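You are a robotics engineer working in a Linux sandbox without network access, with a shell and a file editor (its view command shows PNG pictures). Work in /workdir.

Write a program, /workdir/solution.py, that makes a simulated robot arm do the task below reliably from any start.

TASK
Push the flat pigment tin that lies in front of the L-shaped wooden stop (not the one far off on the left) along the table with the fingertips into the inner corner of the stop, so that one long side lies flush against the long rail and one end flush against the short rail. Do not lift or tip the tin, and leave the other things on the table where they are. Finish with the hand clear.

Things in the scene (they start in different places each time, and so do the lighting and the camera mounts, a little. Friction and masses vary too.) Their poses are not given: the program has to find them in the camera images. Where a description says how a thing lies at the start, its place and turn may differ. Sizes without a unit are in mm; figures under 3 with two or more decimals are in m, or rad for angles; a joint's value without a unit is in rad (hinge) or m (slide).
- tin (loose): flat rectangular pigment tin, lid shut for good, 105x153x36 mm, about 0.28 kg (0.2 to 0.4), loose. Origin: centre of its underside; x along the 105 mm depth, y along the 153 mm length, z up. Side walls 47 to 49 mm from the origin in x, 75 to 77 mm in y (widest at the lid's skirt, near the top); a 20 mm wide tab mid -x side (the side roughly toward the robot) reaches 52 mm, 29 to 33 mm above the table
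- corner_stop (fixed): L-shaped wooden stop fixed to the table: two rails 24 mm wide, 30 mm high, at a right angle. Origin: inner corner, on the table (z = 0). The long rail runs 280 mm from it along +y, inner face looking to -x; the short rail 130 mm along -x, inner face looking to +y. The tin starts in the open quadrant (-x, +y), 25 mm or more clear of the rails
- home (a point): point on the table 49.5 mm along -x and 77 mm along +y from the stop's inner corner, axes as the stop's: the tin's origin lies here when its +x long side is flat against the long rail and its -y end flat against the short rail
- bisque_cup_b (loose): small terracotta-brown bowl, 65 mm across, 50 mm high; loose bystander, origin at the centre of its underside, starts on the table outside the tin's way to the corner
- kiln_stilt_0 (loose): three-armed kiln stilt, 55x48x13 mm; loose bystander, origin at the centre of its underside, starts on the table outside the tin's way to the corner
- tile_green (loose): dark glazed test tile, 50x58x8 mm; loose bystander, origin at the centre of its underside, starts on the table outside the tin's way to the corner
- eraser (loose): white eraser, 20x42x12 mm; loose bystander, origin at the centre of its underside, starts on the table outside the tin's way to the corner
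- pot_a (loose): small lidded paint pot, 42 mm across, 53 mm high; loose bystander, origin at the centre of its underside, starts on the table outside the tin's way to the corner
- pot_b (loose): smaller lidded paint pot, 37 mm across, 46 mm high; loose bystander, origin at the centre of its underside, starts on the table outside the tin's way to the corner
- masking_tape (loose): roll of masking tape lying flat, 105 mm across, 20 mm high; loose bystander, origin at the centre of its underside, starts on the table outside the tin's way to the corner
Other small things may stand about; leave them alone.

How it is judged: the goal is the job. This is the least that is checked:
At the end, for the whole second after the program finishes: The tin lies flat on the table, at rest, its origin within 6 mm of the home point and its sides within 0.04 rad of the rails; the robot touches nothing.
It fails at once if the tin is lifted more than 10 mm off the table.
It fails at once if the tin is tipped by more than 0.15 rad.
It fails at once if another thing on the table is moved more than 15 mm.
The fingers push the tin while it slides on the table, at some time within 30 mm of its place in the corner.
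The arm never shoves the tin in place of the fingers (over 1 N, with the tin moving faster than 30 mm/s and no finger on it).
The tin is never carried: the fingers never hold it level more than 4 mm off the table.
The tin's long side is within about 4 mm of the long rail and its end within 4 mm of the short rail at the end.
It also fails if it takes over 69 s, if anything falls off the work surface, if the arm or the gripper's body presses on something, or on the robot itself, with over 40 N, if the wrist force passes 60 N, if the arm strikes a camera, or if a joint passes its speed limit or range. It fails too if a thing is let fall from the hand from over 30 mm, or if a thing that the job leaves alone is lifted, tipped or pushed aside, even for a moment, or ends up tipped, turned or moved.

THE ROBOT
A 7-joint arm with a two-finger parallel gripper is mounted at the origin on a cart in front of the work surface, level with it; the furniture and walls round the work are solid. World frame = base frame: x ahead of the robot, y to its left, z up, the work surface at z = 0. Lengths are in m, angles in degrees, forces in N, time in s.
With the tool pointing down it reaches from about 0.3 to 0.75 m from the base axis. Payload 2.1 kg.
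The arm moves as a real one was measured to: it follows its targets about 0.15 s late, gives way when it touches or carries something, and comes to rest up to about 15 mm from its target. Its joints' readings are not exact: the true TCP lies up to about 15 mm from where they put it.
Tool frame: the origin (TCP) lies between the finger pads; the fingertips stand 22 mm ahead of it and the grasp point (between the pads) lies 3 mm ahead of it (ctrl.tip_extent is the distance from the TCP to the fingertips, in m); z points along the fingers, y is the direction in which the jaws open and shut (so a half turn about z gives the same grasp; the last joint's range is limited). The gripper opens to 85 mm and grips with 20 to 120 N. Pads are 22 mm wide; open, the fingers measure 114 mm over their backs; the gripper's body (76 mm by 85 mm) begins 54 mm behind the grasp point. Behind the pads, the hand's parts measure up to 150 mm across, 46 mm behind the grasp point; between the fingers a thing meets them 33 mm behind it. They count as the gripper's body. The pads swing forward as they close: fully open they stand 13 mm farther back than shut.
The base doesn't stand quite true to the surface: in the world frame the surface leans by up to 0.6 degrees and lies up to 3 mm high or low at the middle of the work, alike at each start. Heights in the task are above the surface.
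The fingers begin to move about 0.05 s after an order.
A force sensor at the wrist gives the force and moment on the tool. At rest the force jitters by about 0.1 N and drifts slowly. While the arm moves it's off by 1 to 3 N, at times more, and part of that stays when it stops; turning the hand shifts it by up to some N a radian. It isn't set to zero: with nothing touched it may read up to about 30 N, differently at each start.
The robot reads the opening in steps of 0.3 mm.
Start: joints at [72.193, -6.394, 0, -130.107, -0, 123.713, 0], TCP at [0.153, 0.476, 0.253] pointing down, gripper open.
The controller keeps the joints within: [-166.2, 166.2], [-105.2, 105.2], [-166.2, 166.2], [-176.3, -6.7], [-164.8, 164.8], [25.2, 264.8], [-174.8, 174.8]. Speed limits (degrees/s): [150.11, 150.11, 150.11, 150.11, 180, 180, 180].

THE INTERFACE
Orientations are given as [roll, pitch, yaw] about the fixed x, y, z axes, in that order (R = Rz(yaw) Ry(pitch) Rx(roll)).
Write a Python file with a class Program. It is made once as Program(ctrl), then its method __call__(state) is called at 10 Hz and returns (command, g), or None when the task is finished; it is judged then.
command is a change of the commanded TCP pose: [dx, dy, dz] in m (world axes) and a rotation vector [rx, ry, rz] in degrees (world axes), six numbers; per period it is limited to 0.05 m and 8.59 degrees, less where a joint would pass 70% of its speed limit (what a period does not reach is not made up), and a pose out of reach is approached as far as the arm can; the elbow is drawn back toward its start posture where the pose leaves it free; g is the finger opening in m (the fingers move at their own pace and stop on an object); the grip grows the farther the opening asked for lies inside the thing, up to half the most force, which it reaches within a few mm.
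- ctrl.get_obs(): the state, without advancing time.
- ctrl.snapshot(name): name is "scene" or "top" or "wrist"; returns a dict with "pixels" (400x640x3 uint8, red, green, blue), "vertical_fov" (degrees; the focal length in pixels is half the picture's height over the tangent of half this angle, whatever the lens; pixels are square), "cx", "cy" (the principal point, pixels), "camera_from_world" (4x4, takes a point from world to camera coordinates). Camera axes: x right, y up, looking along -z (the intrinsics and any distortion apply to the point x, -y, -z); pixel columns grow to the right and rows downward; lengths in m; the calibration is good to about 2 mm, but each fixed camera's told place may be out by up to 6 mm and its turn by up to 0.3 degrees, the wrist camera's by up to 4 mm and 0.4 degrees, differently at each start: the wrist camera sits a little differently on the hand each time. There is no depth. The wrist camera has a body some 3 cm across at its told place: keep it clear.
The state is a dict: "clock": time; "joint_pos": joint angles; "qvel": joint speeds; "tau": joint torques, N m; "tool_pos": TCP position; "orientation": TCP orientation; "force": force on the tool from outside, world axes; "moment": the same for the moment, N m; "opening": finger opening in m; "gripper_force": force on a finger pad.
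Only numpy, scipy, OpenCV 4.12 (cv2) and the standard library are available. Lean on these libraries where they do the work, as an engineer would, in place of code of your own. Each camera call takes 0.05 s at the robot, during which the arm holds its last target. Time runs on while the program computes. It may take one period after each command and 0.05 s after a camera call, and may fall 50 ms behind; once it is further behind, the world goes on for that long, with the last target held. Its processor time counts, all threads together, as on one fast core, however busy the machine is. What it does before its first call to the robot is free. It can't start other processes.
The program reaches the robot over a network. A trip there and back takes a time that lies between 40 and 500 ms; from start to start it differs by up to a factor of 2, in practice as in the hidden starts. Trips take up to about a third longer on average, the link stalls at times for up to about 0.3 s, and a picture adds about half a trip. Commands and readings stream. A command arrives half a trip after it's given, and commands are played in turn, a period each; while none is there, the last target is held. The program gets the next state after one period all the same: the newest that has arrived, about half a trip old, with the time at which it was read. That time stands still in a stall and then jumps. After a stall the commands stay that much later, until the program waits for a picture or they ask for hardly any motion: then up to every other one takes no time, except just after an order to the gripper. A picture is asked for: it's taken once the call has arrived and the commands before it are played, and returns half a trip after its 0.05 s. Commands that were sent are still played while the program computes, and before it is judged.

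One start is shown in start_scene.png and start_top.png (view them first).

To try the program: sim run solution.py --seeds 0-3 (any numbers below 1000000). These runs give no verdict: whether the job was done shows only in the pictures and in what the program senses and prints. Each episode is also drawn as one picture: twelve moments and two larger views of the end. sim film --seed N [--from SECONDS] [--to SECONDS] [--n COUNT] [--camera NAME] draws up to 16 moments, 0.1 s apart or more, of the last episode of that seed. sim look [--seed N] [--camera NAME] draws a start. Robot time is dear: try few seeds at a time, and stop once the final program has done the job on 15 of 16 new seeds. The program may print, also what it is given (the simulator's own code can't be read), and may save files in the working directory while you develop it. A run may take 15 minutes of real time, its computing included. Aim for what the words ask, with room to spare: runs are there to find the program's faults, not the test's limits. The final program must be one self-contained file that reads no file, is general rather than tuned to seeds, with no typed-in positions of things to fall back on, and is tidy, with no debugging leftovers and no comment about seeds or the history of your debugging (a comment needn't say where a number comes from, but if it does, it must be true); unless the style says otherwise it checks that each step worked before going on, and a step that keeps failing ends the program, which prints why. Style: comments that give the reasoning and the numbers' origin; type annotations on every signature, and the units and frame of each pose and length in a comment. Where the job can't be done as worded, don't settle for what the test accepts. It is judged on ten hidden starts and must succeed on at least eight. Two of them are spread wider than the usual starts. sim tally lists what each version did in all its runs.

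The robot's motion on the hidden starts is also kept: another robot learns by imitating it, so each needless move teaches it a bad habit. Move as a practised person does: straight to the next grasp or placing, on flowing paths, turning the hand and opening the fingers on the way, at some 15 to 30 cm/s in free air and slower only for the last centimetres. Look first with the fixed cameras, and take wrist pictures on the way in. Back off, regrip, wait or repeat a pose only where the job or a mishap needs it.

View /workdir/start_scene.png

View /workdir/start_top.png

```bash
cd /workdir; ls -la; sim --help; sim run --help; sim look --help; sim film --help; nproc; python3 -V
```

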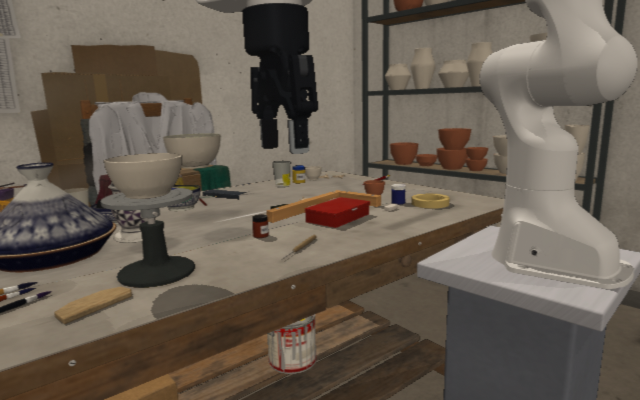

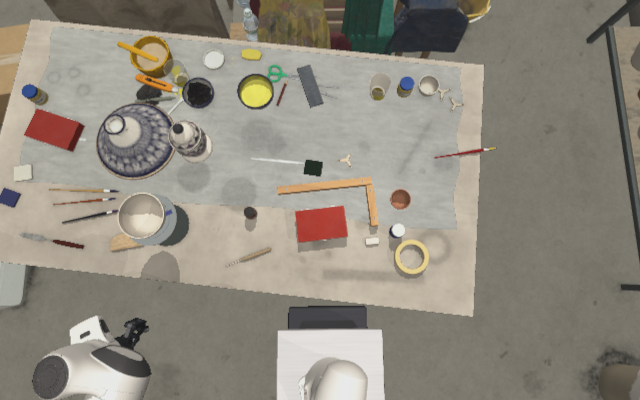

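```text
total 596
drwxr-xr-x  3 agent agent   4096 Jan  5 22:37 .
drwxr-xr-x 23 root  root    4096 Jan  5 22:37 ..
drwxr-xr-x  2 agent agent   4096 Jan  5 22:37 pics
-rw-r--r--  1 agent agent 289326 Jan  1  1970 start_scene.png
-rw-r--r--  1 agent agent 304531 Jan  1  1970 start_top.png
usage: sim [-h] {run,look,film,tally} ...

positional arguments:
  {run,look,film,tally}

options:
  -h, --help            show this help message and exit
usage: sim run [-h] [--seeds SEEDS] [--film] program

positional arguments:
  program

options:
  -h, --help     show this help message and exit
  --seeds SEEDS
  --film
usage: sim look [-h] [--seed SEED] [--camera CAMERA]

options:
  -h, --help       show this help message and exit
  --seed SEED
  --camera CAMERA
usage: sim film [-h] [--seed SEED] [--from START] [--to STOP] [--n N]
                [--camera CAMERA]

options:
  -h, --help       show this help message and exit
  --seed SEED
  --from START
  --to STOP
  --n N
  --camera CAMERA
4
Python 3.13.15
```

```bash
cd /workdir; for s in 1 2 3 4 5 6; do sim look --seed $s --camera top; done; sim look --seed 1 --camera wrist; ls pics; sim tally
```

```text
picture: /workdir/pics/look_1.png
picture: /workdir/pics/look_2.png
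picture: /workdir/pics/look_3.png
picture: /workdir/pics/look_4.png
picture: /workdir/pics/look_5.png
picture: /workdir/pics/look_6.png
picture: /workdir/pics/look_7.png
look_1.png
look_2.png
look_3.png
look_4.png
look_5.png
look_6.png
look_7.png
no runs yet
```

```bash
cd /workdir; python3 -c "
import cv2,numpy as np
I=[cv2.imread(f'pics/look_{i}.png') for i in range(1,7)]
print(I[0].shape)
cv2.imwrite('m.png',np.vstack([np.hstack(I[i:i+2]) for i in (0,2,4)]))"
```

View /workdir/m.png

View /workdir/pics/look_7.png

```text
(400, 640, 3)
```

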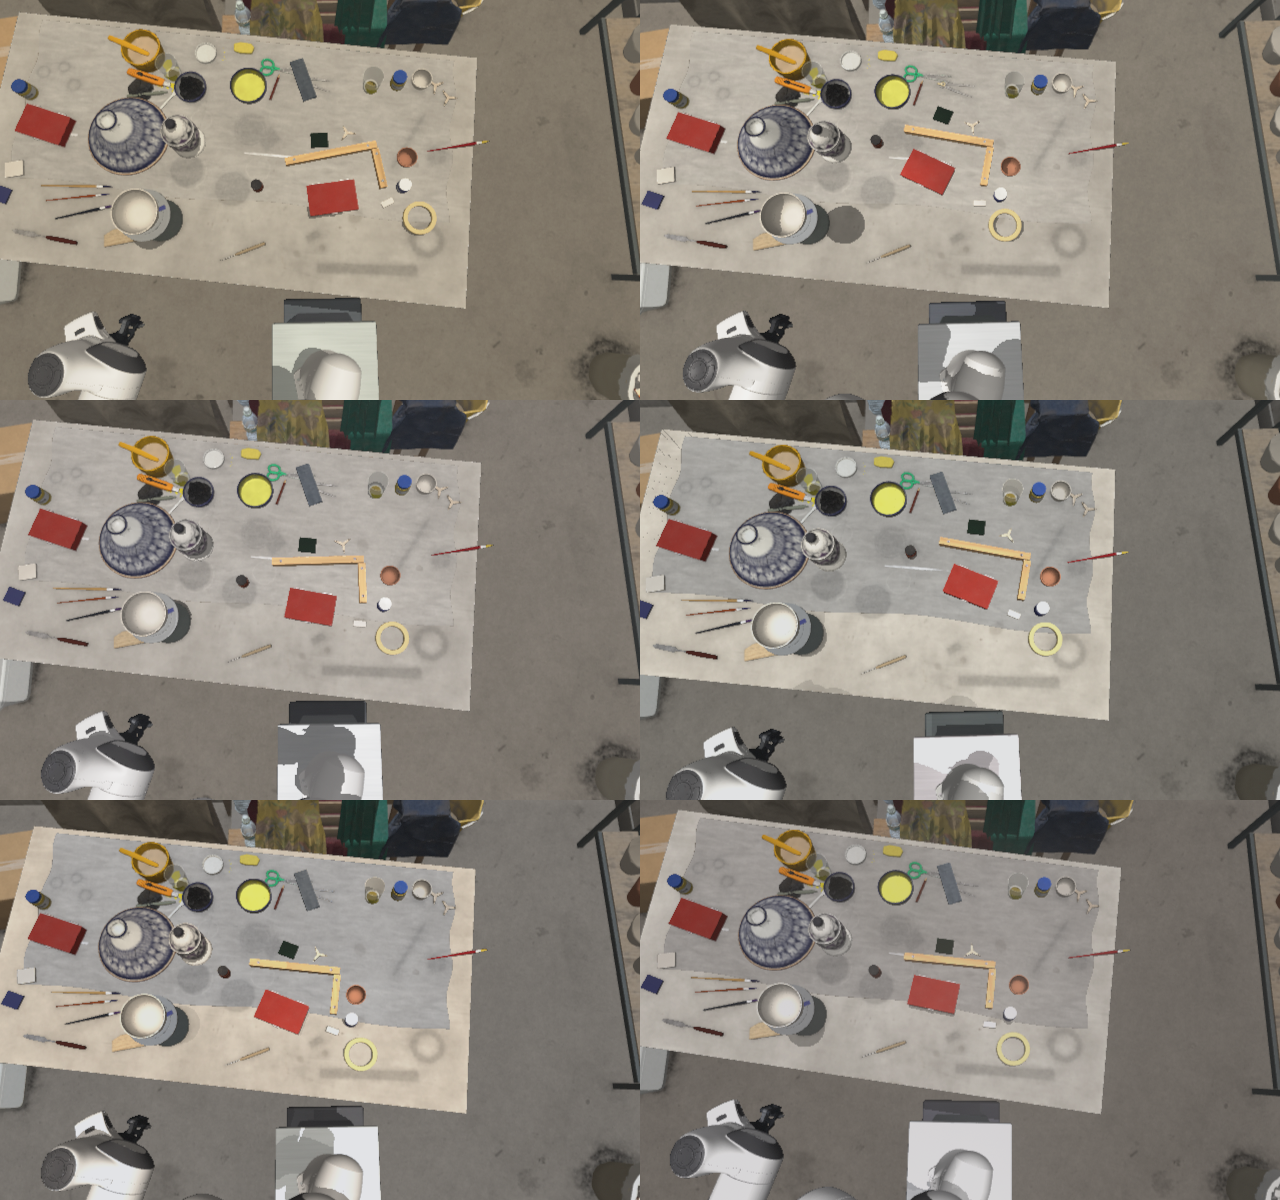

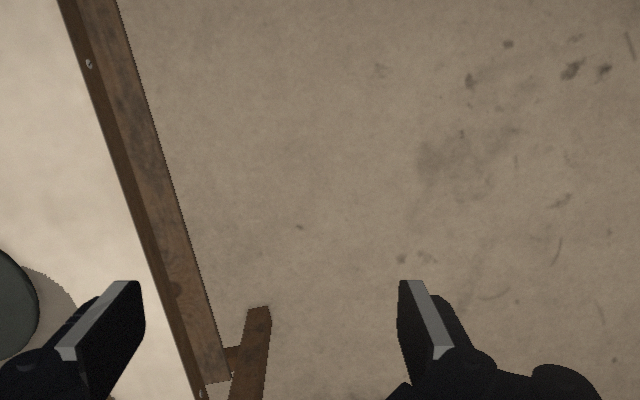

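```bash
cd /workdir; mkdir -p data; cat > grab.py <<'E'
import pickle, numpy as np, time
class Program:
    def __init__(s, ctrl):
        s.c=ctrl
    def __call__(s, st):
        np.set_printoptions(precision=4,suppress=True)
        d={'state':st}
        for n in ('top','scene','wrist'):
            d[n]=s.c.snapshot(n)
            print(n,{k:v for k,v in d[n].items() if k!='pixels'}, s.c.get_obs()['clock'])
        print(st, s.c.tip_extent, [a for a in dir(s.c) if a[0]!='_'])
        pickle.dump(d,open('/workdir/data/g_%d.pkl'%(int(d['top']['pixels'].sum())%100000),'wb'))
        return None
E
sim run grab.py --seeds 0-7 | head -80; ls data
```

```text
seed 0: ran (1.81 s)
  peaks (forces smoothed over 0.04 s; joint_speed as a share of its limit): {'wrist_N': 0.04, 'joint_speed': 0.0}
  printed:
    top {'vertical_fov': 51.16010053269988, 'cx': 321.2841043216551, 'cy': 195.1179581943667, 'camera_from_world': array([[ 0.0026, -1.    ,  0.0059,  0.0227],
           [ 0.9825,  0.0036,  0.186 , -0.5655],
           [-0.186 ,  0.0054,  0.9825, -1.2453],
           [ 0.    ,  0.    ,  0.    ,  1.    ]])} 0.1333
    scene {'vertical_fov': 49.38798985431161, 'cx': 317.8988098657921, 'cy': 199.46299008933934, 'camera_from_world': array([[-0.7087, -0.7051, -0.0232,  0.3739],
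           [ 0.1304, -0.1632,  0.9779, -0.1015],
           [-0.6934,  0.69  ,  0.2076, -0.7898],
           [ 0.    ,  0.    ,  0.    ,  1.    ]])} 0.3
    wrist {'vertical_fov': 49.29534668549121, 'cx': 314.7706862224136, 'cy': 195.40785171604597, 'camera_from_world': array([[-0.952 ,  0.3061, -0.0005, -0.0128],
           [-0.2921, -0.9088, -0.2978,  0.5148],
           [-0.0916, -0.2834,  0.9546, -0.2289],
           [ 0.    ,  0.    ,  0.    ,  1.    ]])} 0.475
    {'clock': 0.0, 'joint_pos': array([  72.1925,   -6.0857,    0.0005, -130.068 ,    0.    ,  123.7216,
              0.0003]), 'qvel': array([-0.0501, -0.0242, -0.0473,  0.0092,  0.0296,  0.0947,  0.0306]), 'tau': array([ -0.0596, -27.9837,  -0.1058,  23.576 ,   0.6613,   2.5687,
            -0.0439]), 'tool_pos': array([0.1529, 0.4759, 0.2509]), 'orientation': array([180.    ,   0.2608,  72.1927]), 'force': array([ 2.5691,  4.8361, -8.0939]), 'moment': array([ 0.1193, -0.16  , -0.0597]), 'gripper_force': 0.0, 'opening': 0.085428} 0.022 ['PlanningError', 'get_obs', 'snapshot', 'tip_extent']
seed 1: ran (1.68 s)
  peaks (forces smoothed over 0.04 s; joint_speed as a share of its limit): {'wrist_N': 0.04, 'joint_speed': 0.0}
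  printed:
    top {'vertical_fov': 51.16010053269988, 'cx': 321.2841043216551, 'cy': 195.1179581943667, 'camera_from_world': array([[-0.0191, -0.9998,  0.0072,  0.0174],
           [ 0.9866, -0.0176,  0.162 , -0.5336],
           [-0.1618,  0.0102,  0.9868, -1.2544],
           [ 0.    ,  0.    ,  0.    ,  1.    ]])} 0.1
    scene {'vertical_fov': 49.38798985431161, 'cx': 317.8988098657921, 'cy': 199.46299008933934, 'camera_from_world': array([[-0.6874, -0.7263, -0.0017,  0.415 ],
           [ 0.153 , -0.1471,  0.9772, -0.1103],
           [-0.71  ,  0.6714,  0.2122, -0.7823],
           [ 0.    ,  0.    ,  0.    ,  1.    ]])} 0.2333
    wrist {'vertical_fov': 49.29534668549121, 'cx': 314.7706862224136, 'cy': 195.40785171604597, 'camera_from_world': array([[-0.952 ,  0.3061, -0.0005, -0.0128],
           [-0.2921, -0.9088, -0.2978,  0.5148],
           [-0.0916, -0.2834,  0.9546, -0.2289],
           [ 0.    ,  0.    ,  0.    ,  1.    ]])} 0.3583
    {'clock': 0.0, 'joint_pos': array([  72.1927,   -6.0855,    0.0002, -130.0682,    0.    ,  123.722 ,
             -0.0001]), 'qvel': array([-0.0423, -0.0042,  0.0555,  0.0558,  0.0364,  0.0538,  0.046 ]), 'tau': array([ -0.0525, -27.9308,  -0.0803,  23.639 ,   0.7085,   2.589 ,
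            -0.0447]), 'tool_pos': array([0.1529, 0.4759, 0.2509]), 'orientation': array([-180.    ,    0.2607,   72.193 ]), 'force': array([ 0.6921, -4.6829, -2.0891]), 'moment': array([-0.0504,  0.0079, -0.0512]), 'gripper_force': 0.0, 'opening': 0.085428} 0.022 ['PlanningError', 'get_obs', 'snapshot', 'tip_extent']
seed 2: ran (1.66 s)
  peaks (forces smoothed over 0.04 s; joint_speed as a share of its limit): {'wrist_N': 0.04, 'joint_speed': 0.0}
  printed:
    top {'vertical_fov': 51.16010053269988, 'cx': 321.2841043216551, 'cy': 195.1179581943667, 'camera_from_world': array([[-0.029 , -0.9996, -0.0045,  0.0284],
           [ 0.983 , -0.0293,  0.1813, -0.5497],
           [-0.1813,  0.0008,  0.9834, -1.2744],
           [ 0.    ,  0.    ,  0.    ,  1.    ]])} 0.1
    scene {'vertical_fov': 49.38798985431161, 'cx': 317.8988098657921, 'cy': 199.46299008933934, 'camera_from_world': array([[-0.6952, -0.7188,  0.0054,  0.3771],
           [ 0.1597, -0.147 ,  0.9762, -0.1136],
           [-0.7009,  0.6794,  0.217 , -0.791 ],
           [ 0.    ,  0.    ,  0.    ,  1.    ]])} 0.2167
    wrist {'vertical_fov': 49.29534668549121, 'cx': 314.7706862224136, 'cy': 195.40785171604597, 'camera_from_world': array([[-0.952 ,  0.3061, -0.0005, -0.0128],
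           [-0.2921, -0.9088, -0.2978,  0.5148],
           [-0.0916, -0.2834,  0.9546, -0.2289],
           [ 0.    ,  0.    ,  0.    ,  1.    ]])} 0.3333
    {'clock': 0.0, 'joint_pos': array([  72.1929,   -6.0855,    0.0003, -130.0681,   -0.0001,  123.7222,
              0.    ]), 'qvel': array([ 0.0373,  0.0173,  0.0296, -0.0301,  0.0298,  0.0263,  0.0294]), 'tau': array([ -0.0606, -27.9794,  -0.1594,  23.5754,   0.6758,   2.5723,
            -0.1011]), 'tool_pos': array([0.1529, 0.4759, 0.2509]), 'orientation': array([179.9998,   0.2604,  72.1933]), 'force': array([-0.193 , -1.7248, -6.9653]), 'moment': array([ 0.0574,  0.102 , -0.0282]), 'gripper_force': 0.0, 'opening': 0.085428} 0.022 ['PlanningError', 'get_obs', 'snapshot', 'tip_extent']
seed 3: ran (1.73 s)
  peaks (forces smoothed over 0.04 s; joint_speed as a share of its limit): {'wrist_N': 0.04, 'joint_speed': 0.0}
  printed:
    top {'vertical_fov': 51.16010053269988, 'cx': 321.2841043216551, 'cy': 195.1179581943667, 'camera_from_world': array([[-0.0123, -0.9999, -0.0013,  0.0186],
           [ 0.9856, -0.0124,  0.1688, -0.5481],
           [-0.1688,  0.0008,  0.9856, -1.2736],
           [ 0.    ,  0.    ,  0.    ,  1.    ]])} 0.1167
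    scene {'vertical_fov': 49.38798985431161, 'cx': 317.8988098657921, 'cy': 199.46299008933934, 'camera_from_world': array([[-0.6861, -0.727 ,  0.0268,  0.395 ],
           [ 0.1674, -0.1219,  0.9783, -0.1364],
           [-0.708 ,  0.6757,  0.2053, -0.7887],
           [ 0.    ,  0.    ,  0.    ,  1.    ]])} 0.2583
    wrist {'vertical_fov': 49.29534668549121, 'cx': 314.7706862224136, 'cy': 195.40785171604597, 'camera_from_world': array([[-0.952 ,  0.3061, -0.0005, -0.0128],
           [-0.2921, -0.9088, -0.2978,  0.5148],
           [-0.0916, -0.2834,  0.9546, -0.2289],
           [ 0.    ,  0.    ,  0.    ,  1.    ]])} 0.4083
    {'clock': 0.0, 'joint_pos': array([  72.1928,   -6.0856,    0.0001, -130.0681,    0.0003,  123.7219,
              0.0001]), 'qvel': array([ 0.0092,  0.0279, -0.0133, -0.0175,  0.0037, -0.0198,  0.0224]), 'tau': array([ -0.0069, -27.9568,  -0.1318,  23.527 ,   0.6745,   2.603 ,
            -0.0336]), 'tool_pos': array([0.1529, 0.4759, 0.2509]), 'orientation': array([-179.9998,    0.2606,   72.1927]), 'force': array([2.3047, 0.0433, 0.3178]), 'moment': array([ 0.0005, -0.0343, -0.0211]), 'gripper_force': 0.0, 'opening': 0.085428} 0.022 ['PlanningError', 'get_obs', 'snapshot', 'tip_extent']
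seed 4: ran (1.71 s)
  peaks (forces smoothed over 0.04 s; joint_speed as a share of its limit): {'wrist_N': 0.04, 'joint_speed': 0.0}
  printed:
    top {'vertical_fov': 51.16010053269988, 'cx': 321.2841043216551, 'cy': 195.1179581943667, 'camera_from_world': array([[-0.0325, -0.9995,  0.0067,  0.0207],
           [ 0.9817, -0.0306,  0.188 , -0.5677],
           [-0.1877,  0.0127,  0.9821, -1.2362],
           [ 0.    ,  0.    ,  0.    ,  1.    ]])} 0.1083
    scene {'vertical_fov': 49.38798985431161, 'cx': 317.8988098657921, 'cy': 199.46299008933934, 'camera_from_world': array([[-0.6969, -0.7171,  0.0111,  0.4008],
g_16746.pkl
g_18945.pkl
g_19454.pkl
g_30971.pkl
g_54336.pkl
g_69.pkl
g_76637.pkl
g_91999.pkl
```

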